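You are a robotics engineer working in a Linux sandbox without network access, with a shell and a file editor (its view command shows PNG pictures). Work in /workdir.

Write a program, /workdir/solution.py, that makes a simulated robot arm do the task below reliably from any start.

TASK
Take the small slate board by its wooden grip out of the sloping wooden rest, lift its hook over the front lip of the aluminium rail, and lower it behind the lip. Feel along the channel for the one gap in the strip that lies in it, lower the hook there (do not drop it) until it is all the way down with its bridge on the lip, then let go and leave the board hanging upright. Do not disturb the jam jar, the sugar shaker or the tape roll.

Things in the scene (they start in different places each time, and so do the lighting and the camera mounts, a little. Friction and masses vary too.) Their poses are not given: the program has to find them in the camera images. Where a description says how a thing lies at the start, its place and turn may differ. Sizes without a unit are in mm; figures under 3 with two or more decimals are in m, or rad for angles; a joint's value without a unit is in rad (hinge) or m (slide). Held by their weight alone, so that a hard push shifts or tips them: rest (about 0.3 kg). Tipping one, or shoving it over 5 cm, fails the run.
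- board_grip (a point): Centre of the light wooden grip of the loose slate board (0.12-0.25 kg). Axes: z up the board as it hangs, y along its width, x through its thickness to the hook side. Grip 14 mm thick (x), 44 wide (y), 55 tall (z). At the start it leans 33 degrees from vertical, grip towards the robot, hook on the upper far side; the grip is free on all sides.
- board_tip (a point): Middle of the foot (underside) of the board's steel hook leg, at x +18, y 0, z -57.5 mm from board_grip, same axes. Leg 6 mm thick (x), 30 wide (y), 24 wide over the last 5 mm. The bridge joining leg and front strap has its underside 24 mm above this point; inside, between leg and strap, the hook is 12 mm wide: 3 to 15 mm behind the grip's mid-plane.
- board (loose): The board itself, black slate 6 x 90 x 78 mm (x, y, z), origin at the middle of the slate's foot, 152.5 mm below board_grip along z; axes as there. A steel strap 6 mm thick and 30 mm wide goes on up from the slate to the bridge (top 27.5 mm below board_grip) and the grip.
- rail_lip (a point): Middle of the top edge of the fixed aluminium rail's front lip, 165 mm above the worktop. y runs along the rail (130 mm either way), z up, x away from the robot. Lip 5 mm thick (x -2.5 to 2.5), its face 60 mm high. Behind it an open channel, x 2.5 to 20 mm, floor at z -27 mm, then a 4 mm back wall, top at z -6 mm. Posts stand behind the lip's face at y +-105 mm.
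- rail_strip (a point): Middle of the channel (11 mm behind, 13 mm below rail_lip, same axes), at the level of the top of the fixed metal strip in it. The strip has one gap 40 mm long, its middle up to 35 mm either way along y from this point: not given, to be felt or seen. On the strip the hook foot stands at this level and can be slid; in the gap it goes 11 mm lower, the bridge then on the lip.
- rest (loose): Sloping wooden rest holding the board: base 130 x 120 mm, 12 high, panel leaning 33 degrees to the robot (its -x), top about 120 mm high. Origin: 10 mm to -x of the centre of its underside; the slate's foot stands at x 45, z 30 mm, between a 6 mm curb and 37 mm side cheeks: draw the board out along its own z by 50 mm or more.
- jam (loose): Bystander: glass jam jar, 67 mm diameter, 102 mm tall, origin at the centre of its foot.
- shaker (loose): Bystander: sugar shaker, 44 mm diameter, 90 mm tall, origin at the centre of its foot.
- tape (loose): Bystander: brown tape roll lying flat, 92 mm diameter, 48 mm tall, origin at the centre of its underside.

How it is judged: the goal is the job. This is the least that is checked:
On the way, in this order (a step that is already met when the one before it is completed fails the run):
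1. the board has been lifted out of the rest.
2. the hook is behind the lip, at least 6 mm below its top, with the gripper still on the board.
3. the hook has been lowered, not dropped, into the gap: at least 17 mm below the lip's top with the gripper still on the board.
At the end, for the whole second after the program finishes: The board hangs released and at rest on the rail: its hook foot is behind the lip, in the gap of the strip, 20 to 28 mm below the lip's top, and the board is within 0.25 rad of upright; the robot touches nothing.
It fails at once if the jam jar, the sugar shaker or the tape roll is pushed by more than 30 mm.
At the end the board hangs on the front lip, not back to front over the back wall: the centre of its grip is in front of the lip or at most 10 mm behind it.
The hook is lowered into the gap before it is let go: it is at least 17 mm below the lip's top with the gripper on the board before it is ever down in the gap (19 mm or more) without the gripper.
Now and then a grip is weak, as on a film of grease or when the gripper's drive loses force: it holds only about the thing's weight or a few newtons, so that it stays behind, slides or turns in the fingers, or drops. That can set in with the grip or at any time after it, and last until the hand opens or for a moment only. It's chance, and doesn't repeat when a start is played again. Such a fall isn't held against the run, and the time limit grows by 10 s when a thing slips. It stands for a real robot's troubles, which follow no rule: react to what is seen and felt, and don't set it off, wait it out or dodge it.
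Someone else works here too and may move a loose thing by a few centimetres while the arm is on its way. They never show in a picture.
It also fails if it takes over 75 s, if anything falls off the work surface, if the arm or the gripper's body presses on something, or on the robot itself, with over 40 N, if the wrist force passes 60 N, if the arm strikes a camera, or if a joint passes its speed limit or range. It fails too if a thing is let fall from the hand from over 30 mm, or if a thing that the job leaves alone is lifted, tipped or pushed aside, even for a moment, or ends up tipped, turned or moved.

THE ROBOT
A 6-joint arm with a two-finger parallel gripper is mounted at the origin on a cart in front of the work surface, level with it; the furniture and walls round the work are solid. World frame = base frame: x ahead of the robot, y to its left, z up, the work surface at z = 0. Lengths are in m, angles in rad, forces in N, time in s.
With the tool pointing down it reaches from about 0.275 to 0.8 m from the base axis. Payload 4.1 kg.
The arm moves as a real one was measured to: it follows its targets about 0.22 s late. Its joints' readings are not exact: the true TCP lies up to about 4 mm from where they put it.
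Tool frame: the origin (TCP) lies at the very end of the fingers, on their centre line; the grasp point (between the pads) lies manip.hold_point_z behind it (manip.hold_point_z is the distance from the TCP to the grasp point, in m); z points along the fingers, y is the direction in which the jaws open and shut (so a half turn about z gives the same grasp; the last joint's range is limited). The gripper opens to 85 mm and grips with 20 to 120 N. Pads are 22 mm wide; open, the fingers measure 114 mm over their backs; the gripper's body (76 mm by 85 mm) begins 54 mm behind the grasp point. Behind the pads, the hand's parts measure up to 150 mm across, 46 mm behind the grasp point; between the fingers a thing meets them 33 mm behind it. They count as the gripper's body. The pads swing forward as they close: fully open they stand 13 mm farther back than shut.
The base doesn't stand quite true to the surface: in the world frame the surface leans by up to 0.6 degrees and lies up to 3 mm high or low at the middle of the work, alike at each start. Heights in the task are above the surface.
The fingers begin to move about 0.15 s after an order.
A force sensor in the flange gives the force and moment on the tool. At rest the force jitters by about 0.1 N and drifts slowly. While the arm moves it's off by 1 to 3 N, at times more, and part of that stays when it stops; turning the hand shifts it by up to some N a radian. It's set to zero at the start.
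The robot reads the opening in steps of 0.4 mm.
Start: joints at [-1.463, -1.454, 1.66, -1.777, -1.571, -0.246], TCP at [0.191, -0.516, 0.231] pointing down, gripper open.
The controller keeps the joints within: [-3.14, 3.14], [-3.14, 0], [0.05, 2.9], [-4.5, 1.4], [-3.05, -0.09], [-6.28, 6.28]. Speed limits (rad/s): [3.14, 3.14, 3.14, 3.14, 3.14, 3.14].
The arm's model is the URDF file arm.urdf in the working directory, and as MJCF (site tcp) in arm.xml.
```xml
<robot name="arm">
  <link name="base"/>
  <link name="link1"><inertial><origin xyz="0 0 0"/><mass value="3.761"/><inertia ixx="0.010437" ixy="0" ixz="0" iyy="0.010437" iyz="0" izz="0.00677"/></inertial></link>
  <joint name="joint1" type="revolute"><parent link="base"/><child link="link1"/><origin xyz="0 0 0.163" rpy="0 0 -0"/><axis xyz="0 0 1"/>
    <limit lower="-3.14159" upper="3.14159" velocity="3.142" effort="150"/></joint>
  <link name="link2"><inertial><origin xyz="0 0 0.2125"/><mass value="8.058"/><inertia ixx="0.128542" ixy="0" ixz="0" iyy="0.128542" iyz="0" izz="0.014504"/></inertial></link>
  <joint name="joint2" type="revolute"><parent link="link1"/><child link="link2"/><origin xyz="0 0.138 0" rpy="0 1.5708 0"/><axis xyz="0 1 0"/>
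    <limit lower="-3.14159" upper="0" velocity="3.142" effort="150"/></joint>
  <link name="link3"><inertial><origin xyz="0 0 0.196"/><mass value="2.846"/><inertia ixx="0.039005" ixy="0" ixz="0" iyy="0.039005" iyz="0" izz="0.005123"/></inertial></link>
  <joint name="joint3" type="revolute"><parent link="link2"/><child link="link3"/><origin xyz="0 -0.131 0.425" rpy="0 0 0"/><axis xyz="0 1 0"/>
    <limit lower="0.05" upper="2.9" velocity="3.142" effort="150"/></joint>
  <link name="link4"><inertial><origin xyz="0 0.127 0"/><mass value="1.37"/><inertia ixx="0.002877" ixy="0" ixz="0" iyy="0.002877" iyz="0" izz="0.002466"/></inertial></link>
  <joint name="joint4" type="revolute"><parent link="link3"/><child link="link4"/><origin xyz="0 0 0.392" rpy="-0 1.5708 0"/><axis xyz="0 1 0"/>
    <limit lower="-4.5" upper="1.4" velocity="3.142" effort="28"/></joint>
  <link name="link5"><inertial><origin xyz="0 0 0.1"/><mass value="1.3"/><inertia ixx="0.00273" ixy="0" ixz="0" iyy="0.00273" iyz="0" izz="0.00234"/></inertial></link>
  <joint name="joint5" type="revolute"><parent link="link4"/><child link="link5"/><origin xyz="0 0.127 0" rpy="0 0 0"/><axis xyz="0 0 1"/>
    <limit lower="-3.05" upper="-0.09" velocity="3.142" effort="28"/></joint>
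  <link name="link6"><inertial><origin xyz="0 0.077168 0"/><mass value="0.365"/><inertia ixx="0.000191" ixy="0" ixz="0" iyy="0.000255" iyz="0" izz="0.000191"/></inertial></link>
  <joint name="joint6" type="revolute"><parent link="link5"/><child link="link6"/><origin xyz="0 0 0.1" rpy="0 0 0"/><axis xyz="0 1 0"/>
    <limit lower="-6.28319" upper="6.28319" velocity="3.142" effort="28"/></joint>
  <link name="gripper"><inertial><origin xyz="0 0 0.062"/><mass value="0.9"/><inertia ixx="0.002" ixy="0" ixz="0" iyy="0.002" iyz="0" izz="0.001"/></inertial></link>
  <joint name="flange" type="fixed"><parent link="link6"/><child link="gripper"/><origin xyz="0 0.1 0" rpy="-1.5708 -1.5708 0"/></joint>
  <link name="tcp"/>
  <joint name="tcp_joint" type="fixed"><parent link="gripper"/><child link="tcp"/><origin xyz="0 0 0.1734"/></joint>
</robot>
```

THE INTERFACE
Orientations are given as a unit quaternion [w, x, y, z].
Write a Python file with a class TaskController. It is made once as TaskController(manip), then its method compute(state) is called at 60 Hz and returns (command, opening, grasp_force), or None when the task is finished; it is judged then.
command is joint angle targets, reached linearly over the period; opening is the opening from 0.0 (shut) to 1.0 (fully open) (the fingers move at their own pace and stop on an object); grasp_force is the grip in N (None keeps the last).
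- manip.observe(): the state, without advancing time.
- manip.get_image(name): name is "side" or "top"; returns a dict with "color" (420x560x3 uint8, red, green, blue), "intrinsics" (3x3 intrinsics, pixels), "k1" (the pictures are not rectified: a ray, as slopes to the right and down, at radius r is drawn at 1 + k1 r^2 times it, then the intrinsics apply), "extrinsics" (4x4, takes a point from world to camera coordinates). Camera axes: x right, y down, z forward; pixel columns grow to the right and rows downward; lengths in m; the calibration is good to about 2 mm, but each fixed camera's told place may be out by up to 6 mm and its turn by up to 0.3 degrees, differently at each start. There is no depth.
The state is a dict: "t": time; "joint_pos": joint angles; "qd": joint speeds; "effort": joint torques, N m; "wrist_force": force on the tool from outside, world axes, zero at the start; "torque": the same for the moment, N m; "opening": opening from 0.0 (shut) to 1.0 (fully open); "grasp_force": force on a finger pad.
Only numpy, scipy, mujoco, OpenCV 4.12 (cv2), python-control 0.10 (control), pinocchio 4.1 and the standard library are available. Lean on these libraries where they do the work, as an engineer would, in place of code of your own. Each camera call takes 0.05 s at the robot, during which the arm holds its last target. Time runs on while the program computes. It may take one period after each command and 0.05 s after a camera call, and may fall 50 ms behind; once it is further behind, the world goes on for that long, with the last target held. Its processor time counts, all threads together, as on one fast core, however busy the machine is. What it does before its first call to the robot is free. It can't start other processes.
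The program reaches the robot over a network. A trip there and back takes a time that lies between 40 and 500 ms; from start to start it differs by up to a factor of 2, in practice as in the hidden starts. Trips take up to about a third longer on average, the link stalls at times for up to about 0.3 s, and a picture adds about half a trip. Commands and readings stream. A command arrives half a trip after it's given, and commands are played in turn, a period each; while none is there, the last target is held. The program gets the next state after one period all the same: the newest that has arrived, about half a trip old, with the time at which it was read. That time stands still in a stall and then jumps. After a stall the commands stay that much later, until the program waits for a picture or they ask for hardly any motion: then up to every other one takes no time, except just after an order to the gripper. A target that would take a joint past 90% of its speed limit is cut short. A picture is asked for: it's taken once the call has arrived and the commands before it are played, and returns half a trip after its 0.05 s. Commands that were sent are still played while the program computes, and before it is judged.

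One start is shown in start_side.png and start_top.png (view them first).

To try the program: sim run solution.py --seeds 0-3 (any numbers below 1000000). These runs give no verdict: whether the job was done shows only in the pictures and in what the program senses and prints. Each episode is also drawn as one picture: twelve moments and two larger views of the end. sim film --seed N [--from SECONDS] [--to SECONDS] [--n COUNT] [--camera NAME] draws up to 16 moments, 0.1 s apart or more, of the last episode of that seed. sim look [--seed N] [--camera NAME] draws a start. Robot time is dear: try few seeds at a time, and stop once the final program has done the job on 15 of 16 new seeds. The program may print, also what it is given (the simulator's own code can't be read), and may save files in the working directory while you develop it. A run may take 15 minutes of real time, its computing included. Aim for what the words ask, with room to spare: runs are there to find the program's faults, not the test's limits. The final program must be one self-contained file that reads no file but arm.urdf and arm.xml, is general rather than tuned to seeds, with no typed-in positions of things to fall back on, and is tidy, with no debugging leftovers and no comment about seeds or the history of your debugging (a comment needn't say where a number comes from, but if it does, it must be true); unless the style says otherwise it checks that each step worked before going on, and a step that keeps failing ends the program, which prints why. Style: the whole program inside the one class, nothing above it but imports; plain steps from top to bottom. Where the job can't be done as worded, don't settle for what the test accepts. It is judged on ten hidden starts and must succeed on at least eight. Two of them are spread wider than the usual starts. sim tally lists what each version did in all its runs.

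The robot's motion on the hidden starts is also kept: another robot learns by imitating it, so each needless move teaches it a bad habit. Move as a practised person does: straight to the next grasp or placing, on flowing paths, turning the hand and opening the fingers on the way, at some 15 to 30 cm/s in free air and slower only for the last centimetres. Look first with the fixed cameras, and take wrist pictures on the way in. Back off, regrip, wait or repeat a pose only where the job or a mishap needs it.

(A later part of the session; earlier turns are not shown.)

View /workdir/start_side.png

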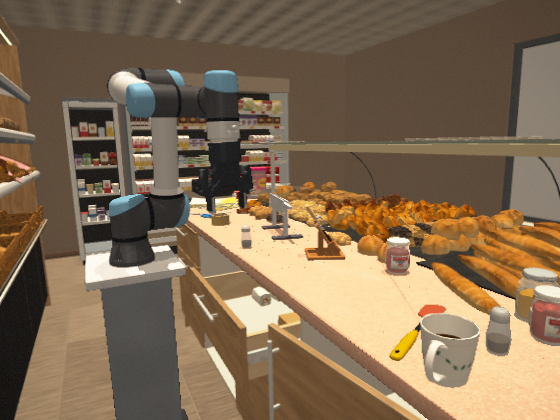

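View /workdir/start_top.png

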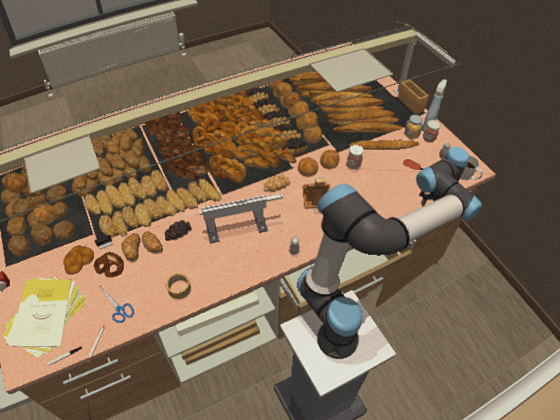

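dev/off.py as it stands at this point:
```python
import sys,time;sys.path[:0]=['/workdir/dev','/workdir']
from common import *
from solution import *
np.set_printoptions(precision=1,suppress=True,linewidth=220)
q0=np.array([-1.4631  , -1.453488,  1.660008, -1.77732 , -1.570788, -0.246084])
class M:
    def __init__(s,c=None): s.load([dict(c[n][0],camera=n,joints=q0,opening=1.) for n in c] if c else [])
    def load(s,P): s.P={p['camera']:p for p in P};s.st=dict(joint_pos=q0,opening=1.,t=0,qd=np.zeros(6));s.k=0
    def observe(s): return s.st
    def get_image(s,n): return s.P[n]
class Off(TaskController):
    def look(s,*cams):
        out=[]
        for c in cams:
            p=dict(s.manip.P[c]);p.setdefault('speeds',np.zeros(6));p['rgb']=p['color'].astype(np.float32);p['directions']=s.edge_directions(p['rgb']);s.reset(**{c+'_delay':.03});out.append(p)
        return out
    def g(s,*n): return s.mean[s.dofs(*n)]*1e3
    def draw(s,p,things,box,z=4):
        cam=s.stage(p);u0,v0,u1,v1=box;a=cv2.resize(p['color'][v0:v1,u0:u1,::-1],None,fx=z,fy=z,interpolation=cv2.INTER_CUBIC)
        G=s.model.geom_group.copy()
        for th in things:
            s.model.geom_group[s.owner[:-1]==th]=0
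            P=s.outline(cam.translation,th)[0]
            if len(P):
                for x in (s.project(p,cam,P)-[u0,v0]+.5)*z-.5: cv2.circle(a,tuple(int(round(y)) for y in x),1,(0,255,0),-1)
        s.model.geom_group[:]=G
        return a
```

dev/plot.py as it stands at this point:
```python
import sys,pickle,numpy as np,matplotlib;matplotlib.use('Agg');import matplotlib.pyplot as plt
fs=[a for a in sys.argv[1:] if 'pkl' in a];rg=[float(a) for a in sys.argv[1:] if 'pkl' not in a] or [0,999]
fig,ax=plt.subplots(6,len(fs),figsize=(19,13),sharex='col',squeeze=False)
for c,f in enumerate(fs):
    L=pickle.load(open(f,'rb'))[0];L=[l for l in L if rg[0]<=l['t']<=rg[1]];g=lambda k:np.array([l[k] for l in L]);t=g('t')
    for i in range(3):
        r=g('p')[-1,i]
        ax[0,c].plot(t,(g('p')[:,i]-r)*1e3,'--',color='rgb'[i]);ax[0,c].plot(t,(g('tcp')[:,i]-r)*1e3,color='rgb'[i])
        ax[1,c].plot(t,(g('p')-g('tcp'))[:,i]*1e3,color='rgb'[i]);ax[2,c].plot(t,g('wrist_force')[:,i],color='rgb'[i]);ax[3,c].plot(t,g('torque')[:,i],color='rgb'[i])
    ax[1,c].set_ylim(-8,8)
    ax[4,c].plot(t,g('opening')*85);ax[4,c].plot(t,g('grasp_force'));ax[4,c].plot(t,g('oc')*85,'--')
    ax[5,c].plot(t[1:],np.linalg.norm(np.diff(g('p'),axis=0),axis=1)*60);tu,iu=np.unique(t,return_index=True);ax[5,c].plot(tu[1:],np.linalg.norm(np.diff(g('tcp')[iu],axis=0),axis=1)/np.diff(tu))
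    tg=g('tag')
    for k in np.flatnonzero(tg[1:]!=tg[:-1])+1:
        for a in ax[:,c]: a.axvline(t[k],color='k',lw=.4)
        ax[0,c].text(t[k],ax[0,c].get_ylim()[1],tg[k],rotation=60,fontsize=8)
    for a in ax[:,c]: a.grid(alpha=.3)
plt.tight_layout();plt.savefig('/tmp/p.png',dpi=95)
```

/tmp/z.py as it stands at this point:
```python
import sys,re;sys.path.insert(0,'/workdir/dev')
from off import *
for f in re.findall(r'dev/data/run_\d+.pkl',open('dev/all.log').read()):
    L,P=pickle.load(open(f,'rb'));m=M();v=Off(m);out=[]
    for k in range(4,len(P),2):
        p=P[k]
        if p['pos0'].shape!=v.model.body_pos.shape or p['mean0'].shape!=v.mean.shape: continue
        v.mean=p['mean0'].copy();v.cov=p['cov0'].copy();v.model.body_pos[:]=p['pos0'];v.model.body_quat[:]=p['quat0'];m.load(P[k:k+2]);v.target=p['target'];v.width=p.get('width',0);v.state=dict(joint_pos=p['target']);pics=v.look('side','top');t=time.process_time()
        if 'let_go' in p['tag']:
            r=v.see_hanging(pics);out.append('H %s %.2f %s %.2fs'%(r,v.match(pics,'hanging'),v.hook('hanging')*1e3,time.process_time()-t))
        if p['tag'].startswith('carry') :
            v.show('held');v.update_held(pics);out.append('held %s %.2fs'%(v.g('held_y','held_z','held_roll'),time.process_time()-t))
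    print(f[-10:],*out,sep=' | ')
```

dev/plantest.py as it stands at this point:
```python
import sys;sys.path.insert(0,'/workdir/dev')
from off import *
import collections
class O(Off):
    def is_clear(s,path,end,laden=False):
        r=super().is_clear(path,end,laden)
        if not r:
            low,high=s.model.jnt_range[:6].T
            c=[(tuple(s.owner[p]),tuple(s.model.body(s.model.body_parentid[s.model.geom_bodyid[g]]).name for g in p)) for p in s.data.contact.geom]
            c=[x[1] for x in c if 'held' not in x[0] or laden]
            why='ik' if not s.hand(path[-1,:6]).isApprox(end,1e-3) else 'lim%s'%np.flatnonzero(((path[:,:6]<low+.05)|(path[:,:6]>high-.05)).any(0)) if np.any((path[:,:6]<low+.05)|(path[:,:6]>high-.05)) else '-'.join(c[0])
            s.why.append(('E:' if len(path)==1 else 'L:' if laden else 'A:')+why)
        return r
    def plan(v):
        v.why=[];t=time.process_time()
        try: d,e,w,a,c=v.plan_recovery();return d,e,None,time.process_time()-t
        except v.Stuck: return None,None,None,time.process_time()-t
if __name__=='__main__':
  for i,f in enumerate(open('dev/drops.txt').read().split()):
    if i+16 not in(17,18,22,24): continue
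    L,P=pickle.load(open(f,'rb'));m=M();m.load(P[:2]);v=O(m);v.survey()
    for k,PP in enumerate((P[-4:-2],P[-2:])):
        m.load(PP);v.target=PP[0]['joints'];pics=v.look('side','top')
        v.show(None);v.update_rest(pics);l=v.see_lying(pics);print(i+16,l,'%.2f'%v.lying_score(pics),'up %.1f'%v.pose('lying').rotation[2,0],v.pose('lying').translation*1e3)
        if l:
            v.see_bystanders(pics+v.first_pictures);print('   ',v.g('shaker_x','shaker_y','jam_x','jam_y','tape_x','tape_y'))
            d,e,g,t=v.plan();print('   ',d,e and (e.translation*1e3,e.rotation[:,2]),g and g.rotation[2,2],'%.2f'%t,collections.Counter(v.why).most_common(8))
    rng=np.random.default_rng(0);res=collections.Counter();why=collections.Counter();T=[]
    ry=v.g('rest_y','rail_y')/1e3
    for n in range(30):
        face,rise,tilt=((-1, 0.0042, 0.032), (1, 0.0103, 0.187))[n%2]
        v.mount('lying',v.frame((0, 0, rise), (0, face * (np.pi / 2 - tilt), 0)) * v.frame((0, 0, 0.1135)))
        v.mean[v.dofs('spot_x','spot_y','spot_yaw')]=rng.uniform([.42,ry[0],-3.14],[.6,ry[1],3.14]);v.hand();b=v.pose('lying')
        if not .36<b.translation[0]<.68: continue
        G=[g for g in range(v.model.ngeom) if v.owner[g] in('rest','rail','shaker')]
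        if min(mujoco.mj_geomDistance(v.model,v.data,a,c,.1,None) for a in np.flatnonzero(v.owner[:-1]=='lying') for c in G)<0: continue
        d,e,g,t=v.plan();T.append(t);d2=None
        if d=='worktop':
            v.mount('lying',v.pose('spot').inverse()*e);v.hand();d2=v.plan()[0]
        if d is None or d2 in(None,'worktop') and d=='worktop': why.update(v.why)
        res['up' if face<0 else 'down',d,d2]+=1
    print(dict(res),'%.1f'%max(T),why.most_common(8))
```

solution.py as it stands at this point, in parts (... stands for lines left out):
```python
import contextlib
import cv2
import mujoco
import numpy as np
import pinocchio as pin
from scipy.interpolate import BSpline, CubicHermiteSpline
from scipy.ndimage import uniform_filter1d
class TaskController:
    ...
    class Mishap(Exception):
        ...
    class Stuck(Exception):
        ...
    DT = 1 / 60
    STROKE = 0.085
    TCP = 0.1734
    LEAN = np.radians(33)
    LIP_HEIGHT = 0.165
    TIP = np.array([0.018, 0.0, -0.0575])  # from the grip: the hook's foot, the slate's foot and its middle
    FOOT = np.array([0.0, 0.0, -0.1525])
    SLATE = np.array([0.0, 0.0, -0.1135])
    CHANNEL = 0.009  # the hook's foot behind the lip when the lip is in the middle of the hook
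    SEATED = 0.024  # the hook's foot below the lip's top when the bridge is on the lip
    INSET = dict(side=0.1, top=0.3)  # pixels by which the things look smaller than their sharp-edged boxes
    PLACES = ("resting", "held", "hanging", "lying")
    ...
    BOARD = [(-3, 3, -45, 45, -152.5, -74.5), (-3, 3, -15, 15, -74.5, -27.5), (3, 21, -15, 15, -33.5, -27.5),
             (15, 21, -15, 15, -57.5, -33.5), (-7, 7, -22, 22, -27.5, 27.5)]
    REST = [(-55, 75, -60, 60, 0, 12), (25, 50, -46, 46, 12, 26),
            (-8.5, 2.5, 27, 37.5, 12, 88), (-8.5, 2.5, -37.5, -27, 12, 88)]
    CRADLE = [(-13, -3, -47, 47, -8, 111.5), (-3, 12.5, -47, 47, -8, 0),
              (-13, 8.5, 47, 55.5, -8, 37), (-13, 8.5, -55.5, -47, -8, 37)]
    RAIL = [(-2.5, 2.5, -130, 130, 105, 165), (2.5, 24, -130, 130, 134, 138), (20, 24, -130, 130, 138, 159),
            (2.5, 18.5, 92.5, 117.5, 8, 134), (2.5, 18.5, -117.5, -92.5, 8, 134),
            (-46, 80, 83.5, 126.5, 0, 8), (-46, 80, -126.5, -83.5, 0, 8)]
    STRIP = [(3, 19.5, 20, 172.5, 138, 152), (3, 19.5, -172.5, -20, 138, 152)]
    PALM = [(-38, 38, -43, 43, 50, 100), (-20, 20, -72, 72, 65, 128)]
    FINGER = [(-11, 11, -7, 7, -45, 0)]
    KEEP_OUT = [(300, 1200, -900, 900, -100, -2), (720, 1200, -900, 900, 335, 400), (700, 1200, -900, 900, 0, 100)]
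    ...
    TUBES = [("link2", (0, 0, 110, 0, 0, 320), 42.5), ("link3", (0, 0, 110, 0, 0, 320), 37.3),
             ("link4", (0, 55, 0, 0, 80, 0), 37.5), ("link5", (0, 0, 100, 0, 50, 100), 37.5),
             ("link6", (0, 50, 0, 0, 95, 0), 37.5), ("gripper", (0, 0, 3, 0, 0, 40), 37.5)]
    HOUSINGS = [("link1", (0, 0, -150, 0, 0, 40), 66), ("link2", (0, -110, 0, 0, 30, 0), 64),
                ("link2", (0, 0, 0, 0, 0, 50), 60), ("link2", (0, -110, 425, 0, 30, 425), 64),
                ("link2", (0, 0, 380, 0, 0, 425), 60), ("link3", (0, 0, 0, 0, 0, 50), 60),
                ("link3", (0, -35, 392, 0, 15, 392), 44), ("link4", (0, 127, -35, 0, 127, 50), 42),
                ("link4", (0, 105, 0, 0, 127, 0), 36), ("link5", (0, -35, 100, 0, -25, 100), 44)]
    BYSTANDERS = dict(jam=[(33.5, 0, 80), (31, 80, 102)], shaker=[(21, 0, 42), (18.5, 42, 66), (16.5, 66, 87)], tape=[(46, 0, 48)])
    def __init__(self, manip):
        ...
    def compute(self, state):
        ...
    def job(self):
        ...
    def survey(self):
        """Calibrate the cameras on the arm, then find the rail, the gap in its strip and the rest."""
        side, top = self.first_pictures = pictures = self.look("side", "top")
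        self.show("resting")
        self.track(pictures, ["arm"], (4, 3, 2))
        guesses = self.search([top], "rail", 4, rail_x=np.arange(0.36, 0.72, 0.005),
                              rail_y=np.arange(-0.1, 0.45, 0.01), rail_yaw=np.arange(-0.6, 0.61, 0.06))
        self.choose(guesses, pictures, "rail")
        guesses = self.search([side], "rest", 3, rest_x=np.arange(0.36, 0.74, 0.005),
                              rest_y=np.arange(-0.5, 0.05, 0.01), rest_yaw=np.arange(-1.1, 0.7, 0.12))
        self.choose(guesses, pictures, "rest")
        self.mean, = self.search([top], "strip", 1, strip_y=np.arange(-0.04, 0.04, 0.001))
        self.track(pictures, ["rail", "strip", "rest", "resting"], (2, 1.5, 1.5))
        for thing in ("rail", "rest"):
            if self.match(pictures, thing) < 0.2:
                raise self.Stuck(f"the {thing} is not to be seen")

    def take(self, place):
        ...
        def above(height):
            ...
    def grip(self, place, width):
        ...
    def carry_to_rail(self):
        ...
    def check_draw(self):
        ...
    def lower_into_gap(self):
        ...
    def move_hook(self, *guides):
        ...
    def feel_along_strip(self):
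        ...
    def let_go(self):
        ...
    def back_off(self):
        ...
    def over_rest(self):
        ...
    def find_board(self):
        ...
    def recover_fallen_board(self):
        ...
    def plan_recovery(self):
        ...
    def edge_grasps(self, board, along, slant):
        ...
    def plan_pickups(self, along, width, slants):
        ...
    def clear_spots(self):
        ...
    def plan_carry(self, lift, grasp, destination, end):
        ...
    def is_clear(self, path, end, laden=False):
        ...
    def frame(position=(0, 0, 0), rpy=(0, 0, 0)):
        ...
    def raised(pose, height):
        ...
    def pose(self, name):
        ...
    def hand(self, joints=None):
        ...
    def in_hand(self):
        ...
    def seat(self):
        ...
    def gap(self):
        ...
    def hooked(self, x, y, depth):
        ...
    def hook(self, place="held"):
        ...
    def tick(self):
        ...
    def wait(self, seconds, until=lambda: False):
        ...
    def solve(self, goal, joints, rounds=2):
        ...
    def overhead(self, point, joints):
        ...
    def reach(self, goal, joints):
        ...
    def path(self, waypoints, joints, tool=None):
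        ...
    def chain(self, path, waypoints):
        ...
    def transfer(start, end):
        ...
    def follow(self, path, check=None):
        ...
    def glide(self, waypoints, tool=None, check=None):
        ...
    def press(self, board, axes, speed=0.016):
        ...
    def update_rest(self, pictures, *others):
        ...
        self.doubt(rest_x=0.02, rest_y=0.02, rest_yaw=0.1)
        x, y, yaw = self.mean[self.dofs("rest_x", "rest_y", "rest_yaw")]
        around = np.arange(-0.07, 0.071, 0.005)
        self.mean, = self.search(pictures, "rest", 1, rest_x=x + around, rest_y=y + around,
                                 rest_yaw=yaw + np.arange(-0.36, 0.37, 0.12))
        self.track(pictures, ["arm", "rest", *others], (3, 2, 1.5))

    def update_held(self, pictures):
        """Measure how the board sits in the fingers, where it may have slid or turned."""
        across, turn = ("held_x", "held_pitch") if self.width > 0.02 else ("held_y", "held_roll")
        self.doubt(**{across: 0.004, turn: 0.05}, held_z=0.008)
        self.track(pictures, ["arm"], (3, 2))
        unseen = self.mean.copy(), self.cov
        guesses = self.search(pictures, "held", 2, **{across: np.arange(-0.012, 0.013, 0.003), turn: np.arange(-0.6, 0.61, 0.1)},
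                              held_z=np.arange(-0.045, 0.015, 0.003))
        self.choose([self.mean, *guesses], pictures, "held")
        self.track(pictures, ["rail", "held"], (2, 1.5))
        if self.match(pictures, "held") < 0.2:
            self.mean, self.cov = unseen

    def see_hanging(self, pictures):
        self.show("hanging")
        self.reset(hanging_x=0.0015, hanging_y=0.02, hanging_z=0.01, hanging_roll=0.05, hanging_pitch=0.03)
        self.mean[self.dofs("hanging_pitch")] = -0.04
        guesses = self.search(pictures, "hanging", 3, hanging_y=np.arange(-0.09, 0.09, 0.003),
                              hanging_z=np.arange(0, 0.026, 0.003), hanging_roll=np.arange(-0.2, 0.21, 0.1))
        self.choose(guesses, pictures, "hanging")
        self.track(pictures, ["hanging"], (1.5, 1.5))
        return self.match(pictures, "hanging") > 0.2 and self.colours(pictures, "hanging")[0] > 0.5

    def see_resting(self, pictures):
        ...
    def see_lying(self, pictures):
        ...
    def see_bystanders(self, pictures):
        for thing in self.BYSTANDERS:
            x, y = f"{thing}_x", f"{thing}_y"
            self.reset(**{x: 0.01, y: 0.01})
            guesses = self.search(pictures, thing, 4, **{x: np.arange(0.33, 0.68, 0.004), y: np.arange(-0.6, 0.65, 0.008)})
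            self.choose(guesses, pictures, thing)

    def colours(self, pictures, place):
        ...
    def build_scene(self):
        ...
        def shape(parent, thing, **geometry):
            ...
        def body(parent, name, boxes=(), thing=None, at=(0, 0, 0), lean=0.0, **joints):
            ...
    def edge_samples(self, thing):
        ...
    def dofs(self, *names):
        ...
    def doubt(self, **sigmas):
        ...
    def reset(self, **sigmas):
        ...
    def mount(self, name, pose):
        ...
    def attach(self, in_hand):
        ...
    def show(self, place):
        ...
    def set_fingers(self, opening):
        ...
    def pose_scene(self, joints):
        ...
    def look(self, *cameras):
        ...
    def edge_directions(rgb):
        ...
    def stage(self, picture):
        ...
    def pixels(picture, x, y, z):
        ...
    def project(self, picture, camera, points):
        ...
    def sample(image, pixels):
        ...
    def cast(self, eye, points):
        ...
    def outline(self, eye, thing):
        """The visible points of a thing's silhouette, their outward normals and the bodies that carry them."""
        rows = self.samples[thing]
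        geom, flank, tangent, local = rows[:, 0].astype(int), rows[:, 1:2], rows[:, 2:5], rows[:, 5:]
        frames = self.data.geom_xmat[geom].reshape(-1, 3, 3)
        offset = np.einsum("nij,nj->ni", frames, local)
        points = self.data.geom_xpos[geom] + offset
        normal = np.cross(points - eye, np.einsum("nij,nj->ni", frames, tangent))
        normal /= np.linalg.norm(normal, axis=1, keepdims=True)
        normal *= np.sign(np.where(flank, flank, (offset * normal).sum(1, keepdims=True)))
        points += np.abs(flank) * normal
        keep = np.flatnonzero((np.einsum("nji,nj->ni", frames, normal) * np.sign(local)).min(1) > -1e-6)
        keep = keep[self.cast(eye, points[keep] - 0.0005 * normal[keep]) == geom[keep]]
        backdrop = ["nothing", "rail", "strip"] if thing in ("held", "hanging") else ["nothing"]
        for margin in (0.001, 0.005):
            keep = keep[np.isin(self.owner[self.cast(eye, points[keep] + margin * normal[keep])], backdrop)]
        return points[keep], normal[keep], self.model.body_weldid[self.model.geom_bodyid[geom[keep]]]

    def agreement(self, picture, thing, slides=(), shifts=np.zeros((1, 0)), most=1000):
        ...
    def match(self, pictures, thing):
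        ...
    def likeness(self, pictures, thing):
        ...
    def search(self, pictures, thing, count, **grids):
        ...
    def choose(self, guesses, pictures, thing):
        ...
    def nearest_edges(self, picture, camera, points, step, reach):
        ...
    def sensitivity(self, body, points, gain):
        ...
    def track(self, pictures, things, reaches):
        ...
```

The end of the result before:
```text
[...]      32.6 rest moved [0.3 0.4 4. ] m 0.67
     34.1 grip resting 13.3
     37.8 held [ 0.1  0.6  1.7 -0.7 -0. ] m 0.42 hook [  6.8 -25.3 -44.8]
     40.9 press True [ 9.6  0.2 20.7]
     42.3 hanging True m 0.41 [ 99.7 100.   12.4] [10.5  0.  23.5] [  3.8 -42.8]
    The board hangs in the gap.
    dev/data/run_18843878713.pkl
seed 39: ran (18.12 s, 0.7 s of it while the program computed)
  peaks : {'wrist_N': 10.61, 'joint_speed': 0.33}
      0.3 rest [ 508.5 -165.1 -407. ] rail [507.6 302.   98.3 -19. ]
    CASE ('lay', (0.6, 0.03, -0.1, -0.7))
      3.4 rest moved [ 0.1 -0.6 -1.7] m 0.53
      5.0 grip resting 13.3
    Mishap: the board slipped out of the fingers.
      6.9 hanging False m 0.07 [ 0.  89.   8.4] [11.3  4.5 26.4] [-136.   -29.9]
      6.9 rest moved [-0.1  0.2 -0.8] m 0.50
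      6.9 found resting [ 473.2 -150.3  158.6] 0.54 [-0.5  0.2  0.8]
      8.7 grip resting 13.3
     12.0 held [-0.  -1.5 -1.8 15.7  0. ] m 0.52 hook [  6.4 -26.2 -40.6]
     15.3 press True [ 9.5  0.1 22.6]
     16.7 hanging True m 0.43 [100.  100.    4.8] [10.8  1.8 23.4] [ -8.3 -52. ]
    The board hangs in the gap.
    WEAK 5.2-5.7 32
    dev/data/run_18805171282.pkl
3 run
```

```bash
cd /workdir; python3 - <<'E'
s=open('solution.py').read()
def rep(a,b):
    global s
    assert s.count(a)==1,(s.count(a),a); s=s.replace(a,b)
def block(a,b,new):
    global s
    i=s.index(a);j=s.index(b);assert i<j;s=s[:i]+new+s[j:]
block('    def update_held(','    def see_hanging','''    def update_held(self, pictures):
        """Measure how the board sits in the fingers. Unless it has plainly slid or turned, the grasp counts as well."""
        by_faces = self.width < 0.02
        across, turn = ("held_y", "held_roll") if by_faces else ("held_x", "held_pitch")
        self.track(pictures, ["arm"], (3, 2))
        gripped, cov = self.mean.copy(), self.cov.copy()
        self.doubt(**{across: 0.004, turn: 0.05}, held_z=0.008)
        guesses = self.search(pictures, "held", 2, held_z=np.arange(-0.045, 0.015, 0.003),
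                              **{across: np.arange(-0.012, 0.013, 0.003), turn: np.arange(-0.6, 0.61, 0.1)})
        self.choose([self.mean, *guesses], pictures, "held")
        slip = np.abs(self.mean - gripped)[self.dofs(across, "held_z", turn)]
        if self.match(pictures, "held") < 0.2 or by_faces and np.all(slip < (0.005, 0.003, 0.05)):
            self.mean, self.cov = gripped, cov
            self.doubt(**{across: 0.001, turn: 0.005})
        self.track(pictures, ["rail", "held"], (2, 1.5))

''')
rep('''        backdrop = ["nothing", "rail", "strip"] if thing in ("held", "hanging") else ["nothing"]''','''        backdrop = ["nothing", "rail", "strip"] if thing in ("held", "hanging", *self.BYSTANDERS) else ["nothing"]''')
rep('guesses = self.search(pictures, thing, 4,','guesses = self.search(pictures, thing, 8,')
rep('rest_y=np.arange(-0.5, 0.05, 0.01), rest_yaw=np.arange(-1.1, 0.7, 0.12)','rest_y=np.arange(-0.54, 0.08, 0.012), rest_yaw=np.arange(-1.25, 0.85, 0.12)')
open('solution.py','w').write(s)
E
cat > /tmp/z.py <<'E'
import sys,re;sys.path.insert(0,'/workdir/dev')
from off import *
S={}
def add(m):
    v=Off(m);t=time.process_time();v.survey();t=time.process_time()-t;x=v.g('rest_x','rest_y','rest_yaw','rail_x','rail_y','rail_yaw','strip_y')
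    if not any(np.abs(x[:2]-y[:2]).max()<4 and np.abs(x[3:5]-y[3:5]).max()<4 for y in S.values()):
        S[len(S)]=x;P=v.first_pictures;v.see_bystanders(P);print(x,['%.2f'%v.match(P,k) for k in('rest','rail','strip')],v.g('shaker_x','shaker_y','jam_x','jam_y'),'%.2f'%t)
    return v
for c in caps(): add(M(c))
out=[]
for f in open('dev/drops.txt').read().split()+re.findall(r'dev/data/run_\d+.pkl',open('dev/all.log').read()):
    L,P=pickle.load(open(f,'rb'));m=M();m.load(P[:2]);v=add(m)
    if len(P)==8 and 'hold' in L[0] and any('press' in l['tag'] for l in L):
        m.load(P[2:4]);pr=v.look('top','side');v.update_rest(pr,'resting')
        l=[l for l in L if l['hold']][0];v.target=l['cmd'];v.attach(v.hand().inverse()*v.pose('resting'));v.show('held');v.width=.014
        c=[l for l in L if 'press' in l['tag']];k=next(i for i in range(30,len(c)) if c[i]['wrist_force'][2]-c[i-25]['wrist_force'][2]>3);v.state=c[k]
        m.load(P[4:6]);v.update_held(v.look('side','top'));out.append([*v.hook()*1e3,*v.g('held_y','held_z','held_roll')])
print(np.array(out));np.save('dev/layouts.npy',np.array(list(S.values())))
E
OMP_NUM_THREADS=1 python3 /tmp/z.py
```

```text
[ 535.5 -285.   203.9  531.3  122.7   22.9   19.5] ['0.69', '0.60', '0.37'] [ 405.5  -80.9  621.1 -461.3] 0.88
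[ 461.9 -209.4  244.5  526.7  189.3    8.     6.6] ['0.67', '0.53', '0.41'] [ 386.2  -15.2  632.4 -498.3] 0.78
[ 578.4 -194.3  161.9  521.2  229.3 -298.9  -32.2] ['0.66', '0.51', '0.43'] [ 401.3 -116.3  653.7 -501.9] 0.66
[ 550.3 -258.6   61.3  514.5  279.9 -207.6   14.1] ['0.62', '0.52', '0.35'] [537.1 382.2 656.8 647.2] 0.68
[ 564.4 -264.9  297.1  516.8  227.6  208.9   33. ] ['0.65', '0.62', '0.36'] [ 422.7  -64.1  548.9 -527.2] 0.75
[ 603.  -218.6 -387.2  464.9  293.  -160.5   33.7] ['0.62', '0.59', '0.38'] [ 419.   -83.6  636.1 -512.5] 0.72
[ 611.9 -206.3 -223.9  520.1  219.8  -11.4   20.8] ['0.58', '0.59', '0.38'] [ 386.1   -5.7  631.5 -468.7] 0.76
[ 465.4 -110.5 -361.2  526.1  260.3 -131.7   -4.2] ['0.60', '0.51', '0.42'] [ 386.    -8.2  672.4 -455.2] 0.76
[ 538.4 -191.8  336.8  456.3  202.6 -141.9  -21.7] ['0.68', '0.55', '0.37'] [ 408.5  -91.2  620.4 -467.3] 0.75
[ 560.3 -368.1 -647.2  483.1  189.3  -96.8   17.7] ['0.46', '0.52', '0.41'] [ 380.4  -84.6  516.2 -493.9] 0.77
[ 450.  -205.  -521.3  494.3  277.3   11.9  -14.3] ['0.56', '0.52', '0.43'] [ 479.9  383.7  667.4 -510.9] 0.87
[ 627.9 -246.6   73.   573.    89.8 -258.7   23.5] ['0.64', '0.56', '0.44'] [ 387.8  -31.2  621.5 -516.9] 0.77
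[ 474.8 -273.4 -188.7  476.4  314.1   24.   -17.4] ['0.70', '0.61', '0.46'] [ 379.6  -63.2  653.6 -465. ] 0.79
[ 628.  -224.2  217.9  483.4  278.1  189.9   -5.1] ['0.65', '0.58', '0.45'] [ 413.2  -27.2  586.6 -537.4] 0.72
[ 561.5 -276.8  231.9  510.5  240.  -257.3   16.7] ['0.68', '0.49', '0.35'] [ 390.3  -50.9  640.  -448.6] 0.75
[ 534.5 -270.7 -777.4  486.2  185.1  202.7   30.2] ['0.59', '0.60', '0.30'] [ 380.5   -3.4  587.6 -511.6] 0.75
[ 608.8 -286.6 -469.9  554.6  231.8  116.6   13.7] ['0.53', '0.57', '0.38'] [ 411.5  -59.7  648.5 -522.9] 0.75
[ 610.7 -237.4 -308.   572.9  224.1   60.    34.9] ['0.56', '0.58', '0.47'] [ 375.9  -70.8  632.8 -464.1] 0.87
[ 535.4 -128.5 -257.9  469.6  187.1  140.3   27.6] ['0.63', '0.58', '0.34'] [ 392.7  -46.9  616.7 -514.5] 0.83
[ 550.6 -109.1  133.8  515.7  123.4  -36.6    6.8] ['0.60', '0.53', '0.32'] [ 390.3  -94.8  616.3 -519.1] 0.70
[ 489.2 -244.7 -239.8  637.4   87.8 -137.   -32. ] ['0.54', '0.51', '0.42'] [ 389.7  -99.3  669.3 -528.5] 0.81
[ 520.9 -195.7 -436.4  610.9  162.1   98.9  -21.8] ['0.59', '0.54', '0.44'] [ 413.7  -77.3  559.5 -496. ] 0.78
[ 522.9 -287.1  212.   487.7  245.7 -266.5  -12. ] ['0.70', '0.55', '0.37'] [ 393.  -125.2  600.8 -488.5] 0.77
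[ 578.4 -184.6 -469.   491.6  165.5  -88.7   -1.6] ['0.59', '0.46', '0.42'] [ 499.7  271.8  602.4 -442.1] 0.73
[ 493.7 -192.7  -76.6  524.1  269.3  -51.5  -32.1] ['0.67', '0.60', '0.49'] [ 409.8  -53.2  615.6 -490.4] 0.77
[ 567.6 -257.9   83.7  554.7  206.5  251.    19.6] ['0.64', '0.61', '0.37'] [ 383.6  -91.   659.9 -498.3] 0.78
[ 465.9 -257.   213.8  463.7   33.1  -95.3    1.3] ['0.64', '0.58', '0.35'] [ 381.6   -3.3  603.7 -432. ] 0.78
[ 489.5 -284.7 -349.9  421.2  298.5 -191.9   28.3] ['0.68', '0.54', '0.37'] [ 388.1  -32.5  662.8 -478.1] 0.76
[ 599.6  -91.5 -110.9  455.7  161.3  193.3  -30.9] ['0.62', '0.62', '0.37'] [ 374.2  -76.3  570.1 -458.5] 0.77
[ 512.9 -294.5 -222.9  493.6   72.6   70.1   25.9] ['0.63', '0.57', '0.36'] [ 410.5 -106.2  621.1 -519.6] 0.69
[ 494.6 -295.6 -240.   447.4   97.4   87.8   -9. ] ['0.60', '0.62', '0.46'] [ 377.7  -83.4  604.4 -446.2] 0.76
[ 511.7 -200.6  294.   490.9  137.9  290.3  -23.1] ['0.64', '0.56', '0.51'] [ 383.   -76.8  473.6 -372. ] 0.75
[ 554.8 -245.  -468.5  515.7   58.8   24.7   28.7] ['0.67', '0.61', '0.39'] [ 417.   -73.1  648.4 -541.4] 0.71
[ 615.1 -194.5  218.3  465.8  123.1 -266.9  -11.2] ['0.62', '0.51', '0.40'] [ 492.3  223.6  664.5 -544. ] 0.74
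[ 495.3 -183.2 -191.7  577.3  210.5  107.8  -23.3] ['0.61', '0.54', '0.53'] [ 406.1  -90.7  651.1 -475.1] 0.75
[ 596.2 -175.2  383.   582.6  212.1 -201.6   -9.7] ['0.62', '0.50', '0.44'] [ 402.9 -118.3  609.4 -506.9] 0.71
[ 567.2 -375.3  109.4  502.7   62.8  -55.2   29.7] ['0.65', '0.59', '0.39'] [ 409.6  -84.2  615.1 -504.1] 0.76
[ 478.5 -281.  -175.2  434.2  173.9  121.2  -27.2] ['0.67', '0.62', '0.51'] [ 378.7  -87.1  634.3 -462. ] 0.74
[ 480.1 -329.6 -377.4  480.7  137.  -254.9   12.1] ['0.70', '0.56', '0.33'] [ 411.5  -99.5  575.2 -471.2] 0.73
[ 508.5 -165.1 -406.7  507.6  302.    98.3  -19. ] ['0.60', '0.58', '0.51'] [ 425.2  -80.1  610.  -444.2] 0.76
[[ 9.5 -0.2 22.7 -4.2 -0.4 23.7]
 [ 9.6  1.8 23.4  0.1  0.1  0.4]
 [ 9.3  1.4 22.2  0.1  0.   0.9]
 [ 9.9  2.3 22.8  0.3 -0.   1. ]
 [ 9.1  1.8 23.1 -0.3 -0.  -0.1]
 [ 9.7  0.6 23.1 -3.6 -0.5 19.8]
 [ 9.6  0.7 23.2  0.4  0.   1.6]
 [ 8.4  0.3 23.1  0.2 -0.   1.1]]
```

```bash
cd /workdir; python3 - <<'E'
s=open('solution.py').read()
a='''            self.choose(guesses, pictures, thing)
'''
assert s.count(a)==1
s=s.replace(a,'''            rail = self.pose("rail")
            off_rail = [guess for guess in guesses
                        if np.any(np.abs(rail.actInv(np.r_[guess[self.dofs(x, y)], 0])[:2]) > (0.05, 0.15))]
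            self.choose(off_rail or guesses, pictures, thing)
''')
open('solution.py','w').write(s)
E
cat > dev/clear.py <<'E'
import sys,re;sys.path.insert(0,'/workdir/dev')
from off import *
from scipy.signal import lfilter
S=np.load('dev/layouts.npy');print(S.mean(0),S.std(0),S.min(0),S.max(0),sep='\n');print('centre dist',np.sort(np.hypot(*(S[:,:2]-S[:,3:5]).T))[:8])
class K(Off):
    def look(s,*c): return []
    def update_rest(s,*a): pass
    def grip(s,p,w):
        s.attach(s.hand().inverse()*s.pose(p));s.mark=True
        for _ in range(30): yield
v=K(M());m=v.model
G=lambda *t:np.flatnonzero(np.isin(v.owner[:-1],t))
rail=G('rail','strip');rest=G('rest');held=G('held');shelf=G('keep_out')[1:2]
rob=[g for g in G('arm','housing','finger') if m.geom_conaffinity[g]==3];trunk=[g for g in G('arm','housing') if m.geom_contype[g]==2]
def dist(A,B):
    d=v.data;best=.06
    for a in A:
        for b in B:
            if np.linalg.norm(d.geom_xpos[a]-d.geom_xpos[b])<m.geom_rbound[a]+m.geom_rbound[b]+best: best=min(best,mujoco.mj_geomDistance(m,d,a,b,.06,None))
    return best*1e3
def run(x):
    v.mean[:]=0;v.mean[v.dofs('rest_x','rest_y','rest_yaw','rail_x','rail_y','rail_yaw','strip_y')]=x/1e3;v.target=q0.copy();v.hand();v.state=dict(grasp_force=60,opening=.16)
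    if dist(np.r_[rest,G('resting')],rail)<8: return None
    Q=[v.target for _ in v.take('resting')];n=len(Q);Q+=[v.target for _ in v.carry_to_rail()];n2=len(Q);Q=np.array(Q+[Q[-1]]*20);a=np.exp(-1/60/.087);sp=np.abs(np.diff(Q,axis=0)).max()*60
    for _ in range(2): Q=lfilter([1-a],[1,-a],Q-q0,axis=0)+q0
    r=np.full(8,60.)
    for k in range(0,len(Q),3):
        v.set_fingers(.6 if k<n else .16);v.pose_scene(Q[k]);r[0]=min(r[0],dist(rob,rail));r[1]=min(r[1],dist(rob,shelf));r[2]=min(r[2],dist(rob,trunk))
        if k<n: r[3]=min(r[3],dist(rob,np.r_[rest,G('resting')]))
        else:
            h=v.gap().actInv(v.pose('held').translation);d=dist(held,rail);i=4 if h[1]<-.07 else 5;r[i]=min(r[i],d)
            if v.pose('held').translation[2]>.215 or np.linalg.norm(v.pose('held').translation-v.seat().translation)>.1: r[6]=min(r[6],dist(held,rest))
            if np.linalg.norm(v.pose('held').translation-v.seat().translation)>.2 and h[1]<-.06: r[7]=min(r[7],v.pose('held').act(v.FOOT)[2]*1e3-102)
    return np.r_[r,n/60,(n2-n)/60,sp,Q[:,2].max()]
print('rob-rail rob-shelf self rob-rest held-rail(far) held-rail(near) held-rest foot>102 | t t speed q3')
R=np.array([r for r in map(run,S) if r is not None]);print(len(R),R.min(0),R.max(0)[8:]);print(np.sort(R[:,4])[:8])
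rng=np.random.default_rng(0);lo=np.array([450,-370,-780,425,40,-300,-35]);hi=np.array([630,-90,380,630,315,300,35]);c=(lo+hi)/2
for w in(1,1.3):
    X=c+(rng.random((250,7))-.5)*(hi-lo)*np.r_[[w]*6,1];X=X[np.hypot(*(X[:,:2]-X[:,3:5]).T)>225];R=[(x,run(x)) for x in X];R=[(x,r) for x,r in R if r is not None];A=np.array([r for x,r in R])
    print(w,len(A),A.min(0),A.max(0)[8:],(A[:,:8]<2).sum(0))
    for x,r in [t for t in R if t[1][:8].min()<2][:8]: print('   ',x,r)
E
OMP_NUM_THREADS=1 python3 dev/clear.py
```

```text
[ 539.9 -232.5 -110.8  508.6  189.6  -22.1    2.4]
[ 51.1  63.7 304.6  46.5  74.3 161.9  21.9]
[ 450.  -375.3 -777.4  421.2   33.1 -298.9  -32.2]
[628.  -91.5 383.  637.4 314.1 290.3  34.9]
centre dist [235.1 290.1 290.9 306.3 322.4 339.1 340.8 350.9]
rob-rail rob-shelf self rob-rest held-rail(far) held-rail(near) held-rest foot>102 | t t speed q3
40 [ 0.   0.  60.   0.   0.   0.   0.  36.9  3.2  2.5  0.7  1.9] [4.  3.9 1.3 2.5]
[0. 0. 0. 0. 0. 0. 0. 0.]
1 233 [  0.    0.   60.  -19.6   0.  -31.5   0.   36.1   3.    2.3   0.6   1.7] [4.2 4.3 1.5 2.5] [  5  24   0 233  64 231 128   0]
    [ 564.7 -294.5 -732.5  428.4  263.6  247.7    7.5] [60.  60.  60.   0.  28.   0.   7.3 54.2  3.7  3.5  1.2  2.1]
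    [ 581.3 -217.8  304.7  592.2   40.8  214.4  -32.6] [60.   0.  60.   0.   0.   0.   6.  40.   3.5  2.4  0.8  2.1]
    [ 581.3 -320.8  221.3  536.   122.4  -46.4  -33. ] [60.  60.  60.   0.  26.6  0.   0.  58.5  3.3  3.2  0.8  1.9]
    [ 472.4 -182.2  -29.3  551.2  145.5  298.3   33.7] [60.  60.  60.   0.  32.3  0.   0.  40.1  3.5  2.9  1.   2.4]
    [ 573.4 -187.9   18.6  504.7   77.2  132.9    1.8] [60.  60.  60.   0.  27.6  0.   0.  60.   3.7  2.6  1.   2.2]
    [ 505.8 -234.   251.8  616.5  138.4   42.9  -12.5] [60.   0.  60.   0.  32.1  0.   0.  36.6  3.3  3.   0.9  2.2]
    [ 557.  -275.4 -325.7  607.5  102.5   73.9  -29.1] [60.   0.  60.   0.   0.   0.   0.  38.6  3.5  2.6  1.   2.2]
    [ 531.1 -147.  -512.5  435.7  151.3 -180.9  -28.6] [24.2 60.  60.   0.  25.8  0.   0.  60.   3.9  2.7  1.3  2.4]
1.3 222 [ -8.1  -7.3  60.  -17.2   0.  -11.3   0.   36.2   2.7   2.3   0.6   1.7] [4.4 4.5 1.7 2.6] [  3  49   0 222  63 222 128   0]
    [ 511.7  -74.1 -382.2  657.3  233.1 -172.6    3.3] [60.   0.  60.   0.   0.   0.   0.  39.9  4.1  2.7  1.1  2.4]
    [ 610.3 -321.7 -508.8  505.2  128.5  342.8   10.3] [60.  60.  60.   0.   0.   0.   6.5 40.6  3.6  2.9  1.   2. ]
    [ 534.9 -402.  -732.5  611.3  240.3 -386.2   18.3] [60.   0.  60.   0.  25.8  0.   0.  58.5  3.4  3.9  1.3  2.1]
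    [ 540.  -321.3 -462.   411.3  267.7 -172.1   12.7] [60.  60.  60.   0.  25.7  0.   8.4 55.6  3.5  3.8  1.1  2.2]
    [ 487.8 -105.7 -594.7  426.4  278.  -212.1  -22.8] [60.  60.  60.   0.   0.   0.   0.  59.5  4.1  2.9  1.2  2.5]
    [ 556.6 -389.3 -111.8  399.1  151.9  -66.1  -29. ] [60.  60.  60.   0.  25.2  0.   8.2 59.   3.2  3.5  0.8  2. ]
    [ 442.2 -198.3 -947.8  589.3  130.5 -185.    31.6] [60.  60.  60.   0.   0.   0.   7.5 41.2  3.9  2.7  1.4  2.4]
    [ 428.2 -183.8 -927.1  496.1  110.5 -327.3   19.8] [60.  60.  60.   0.  27.2  0.   0.  54.4  3.9  2.7  1.4  2.5]
```

```bash
cd /workdir; python3 - <<'E'
s=open('dev/clear.py').read()
s=s.replace("best=min(best,mujoco.mj_geomDistance(m,d,a,b,.06,None))","best=min(best,gd(a,b))")
s=s.replace("def dist(A,B):","""PT={}
def gd(a,b):
    d=v.data
    if m.geom_type[b]!=6: return mujoco.mj_geomDistance(m,d,a,b,.06,None) or .06
    z=m.geom_size[a];r=0
    if a not in PT:
        if m.geom_type[a]==6:
            p=np.stack(np.meshgrid(*[np.linspace(-1,1,max(2,int(x/.003)+1)) for x in z]),-1).reshape(-1,3);PT[a]=p[np.abs(p).max(1)==1]*z
        elif m.geom_type[a]==5: PT[a]=np.array([[z[0]*np.cos(t),z[0]*np.sin(t),h] for t in np.arange(0,6.28,.3) for h in np.linspace(-z[1],z[1],12)])
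        else: PT[a]=np.linspace([0,0,-z[1]],[0,0,z[1]],12)
    if m.geom_type[a]==3: r=z[0]
    q=np.abs((PT[a]@d.geom_xmat[a].reshape(3,3).T+d.geom_xpos[a]-d.geom_xpos[b])@d.geom_xmat[b].reshape(3,3))-m.geom_size[b]
    return (np.linalg.norm(np.maximum(q,0),axis=1)+np.minimum(q.max(1),0)).min()-r
def dist(A,B):""").replace("(250,7)","(160,7)")
open('dev/clear.py','w').write(s)
E
time OMP_NUM_THREADS=1 python3 dev/clear.py | tail -n +6
```

```text
rob-rail rob-shelf self rob-rest held-rail(far) held-rail(near) held-rest foot>102 | t t speed q3
40 [22.2 27.5 60.   2.  23.9  5.6  5.9 36.9  3.2  2.5  0.7  1.9] [4.  3.9 1.3 2.5]
[23.9 24.1 24.9 25.4 25.5 25.6 25.6 25.6]
1 151 [ 3.2 26.9 60.   2.   6.7  5.6  6.  36.5  3.   2.4  0.6  1.7] [4.2 4.3 1.5 2.5] [  0   0   0 151   0   0   0   0]
    [ 564.7 -294.5 -732.5  428.4  263.6  247.7    7.5] [60.  60.  60.   2.  28.   5.7  7.3 54.2  3.7  3.5  1.2  2.1]
    [ 581.3 -217.8  304.7  592.2   40.8  214.4  -32.6] [60.  51.7 60.   2.  30.8  5.7  6.  40.   3.5  2.4  0.8  2.1]
    [ 581.3 -320.8  221.3  536.   122.4  -46.4  -33. ] [60.  60.  60.   2.  26.6  5.6  7.9 58.5  3.3  3.2  0.8  1.9]
    [ 472.4 -182.2  -29.3  551.2  145.5  298.3   33.7] [60.  60.  60.   2.  32.3  5.7  6.4 40.1  3.5  2.9  1.   2.4]
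    [ 573.4 -187.9   18.6  504.7   77.2  132.9    1.8] [60.  60.  60.   2.  27.6  5.7  7.1 60.   3.7  2.6  1.   2.2]
    [ 505.8 -234.   251.8  616.5  138.4   42.9  -12.5] [60.  40.3 60.   2.  32.1  5.7  6.9 36.6  3.3  3.   0.9  2.2]
    [ 557.  -275.4 -325.7  607.5  102.5   73.9  -29.1] [60.  46.4 60.   2.  28.9  5.7  7.7 38.6  3.5  2.6  1.   2.2]
    [ 531.1 -147.  -512.5  435.7  151.3 -180.9  -28.6] [24.2 60.  60.   2.  25.8  5.7  8.7 60.   3.9  2.7  1.3  2.4]
1.3 140 [ -2.6 -11.7  60.    2.   24.    5.6   5.8  36.2   2.8   2.3   0.6   1.7] [4.4 4.3 1.5 2.6] [  1   4   0 140   0   0   0   0]
    [ 532.8 -210.1 -369.7  595.4  245.   144.9   19. ] [60.  60.  60.   2.  31.1  5.7  7.4 36.4  3.7  3.   1.   2.3]
    [ 516.3 -368.7  279.4  486.3  246.1  381.    14.1] [60.  60.  60.   2.  32.   5.7  6.  36.2  3.   3.8  0.8  1.9]
    [ 635.2 -407.1  -43.6  420.2  310.7  359.   -32.6] [60.  60.  60.   2.  29.1  5.7  7.3 36.3  3.4  3.9  0.7  1.9]
    [ 454.2 -108.9   81.8  655.9  269.2   73.5    2.7] [60.   0.4 60.   2.  32.5  5.8  7.  39.9  3.7  3.3  1.1  2.5]
    [ 425.3 -126.7 -374.9  422.7  194.2 -101.4    7.4] [60.  60.  60.   2.  26.5  5.6  9.2 59.6  3.8  2.8  1.1  2.6]
    [ 426.9 -351.9 -139.9  556.8   28.1  106.4   23.9] [60.  60.  60.   2.  32.2  5.7  7.4 40.2  3.   3.   0.9  2.3]
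    [ 490.1 -222.2  412.4  581.6   72.7  363.9  -11.1] [60.  60.  60.   2.  32.8  5.7  6.8 39.2  3.3  2.8  0.9  2.2]
    [ 615.9 -247.3  237.   639.7  321.5  237.6  -12.4] [60.   7.6 60.   2.  30.8  5.7  6.8 39.8  3.5  3.5  0.7  2. ]

real	2m30.499s
user	2m29.324s
sys	0m0.230s
```

```bash
cd /workdir; python3 dev/plot.py dev/data/run_18864564925.pkl 30 52
```

View /tmp/p.png

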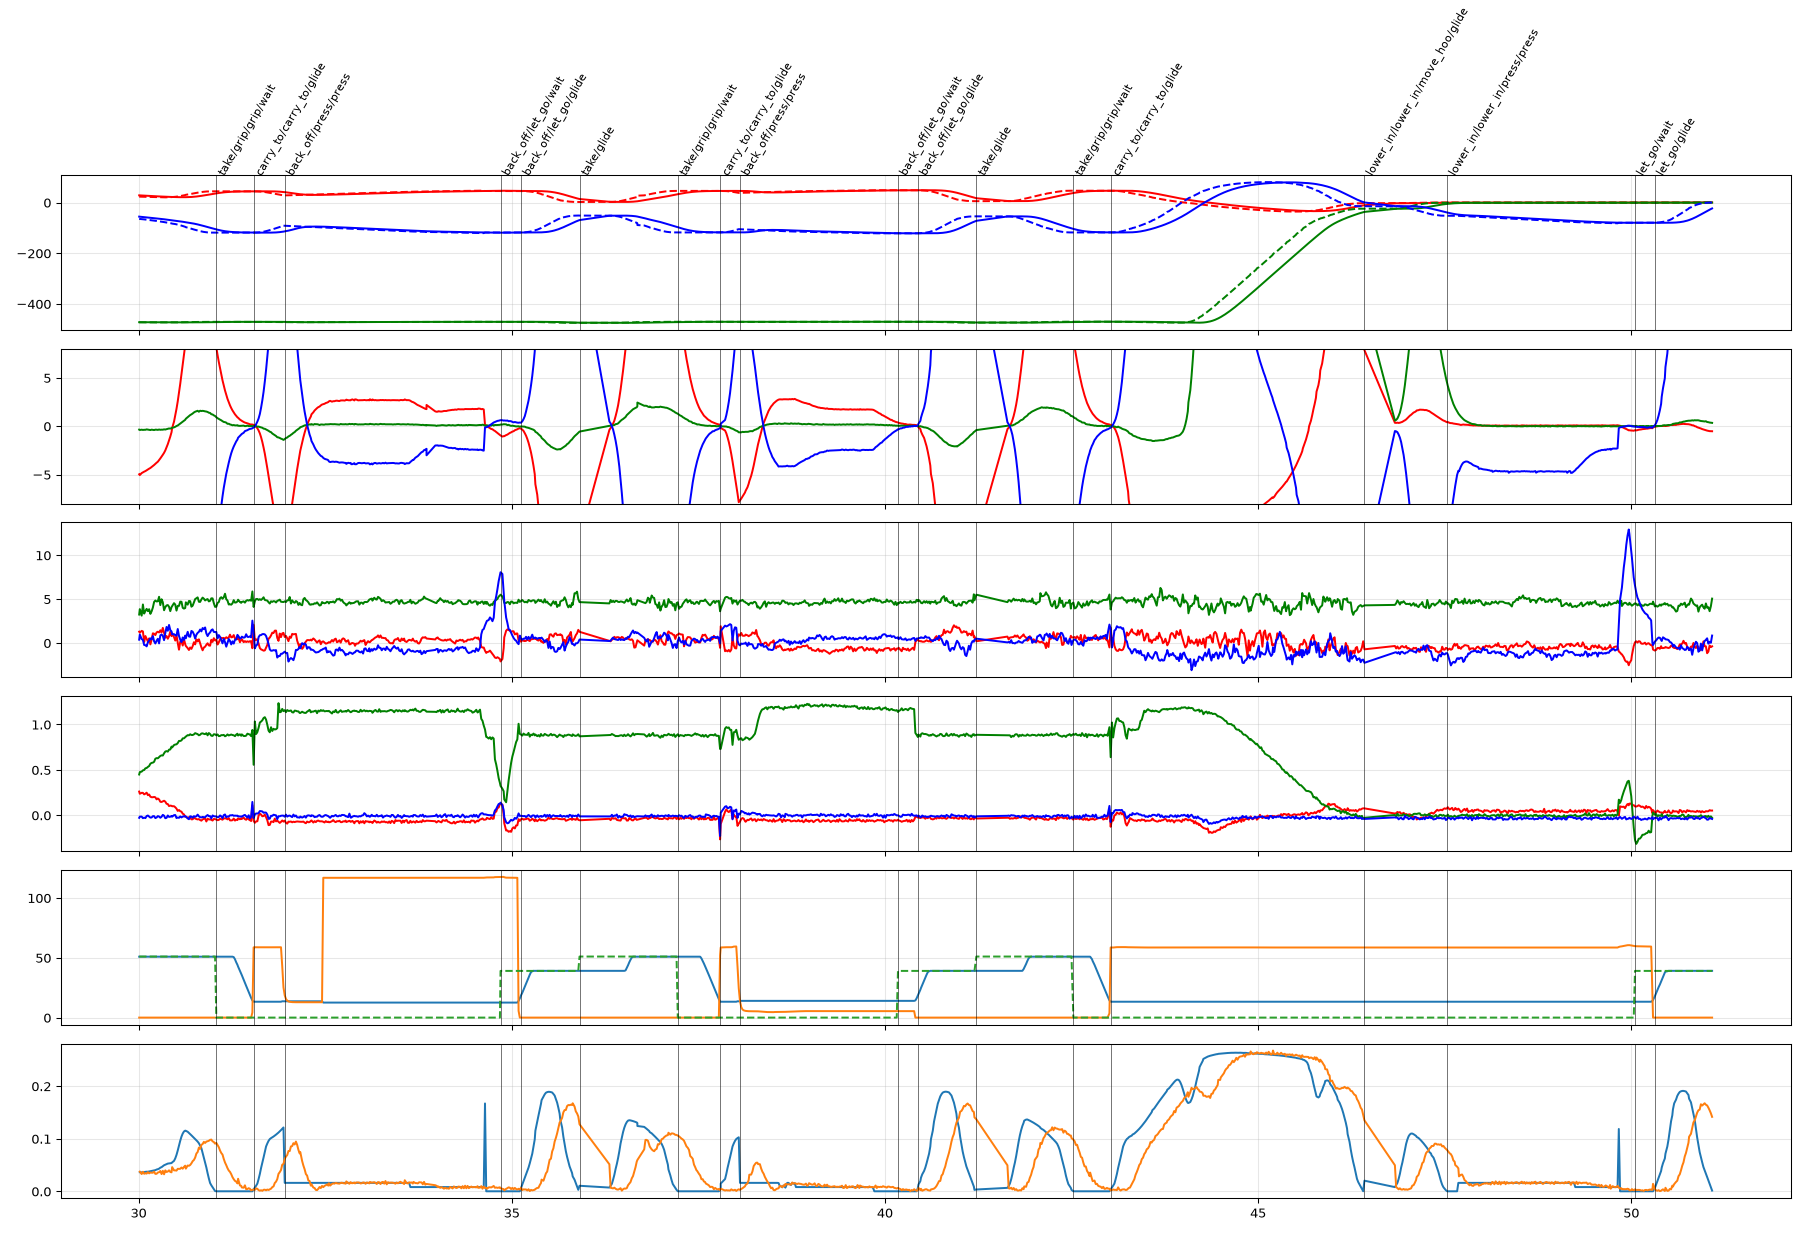

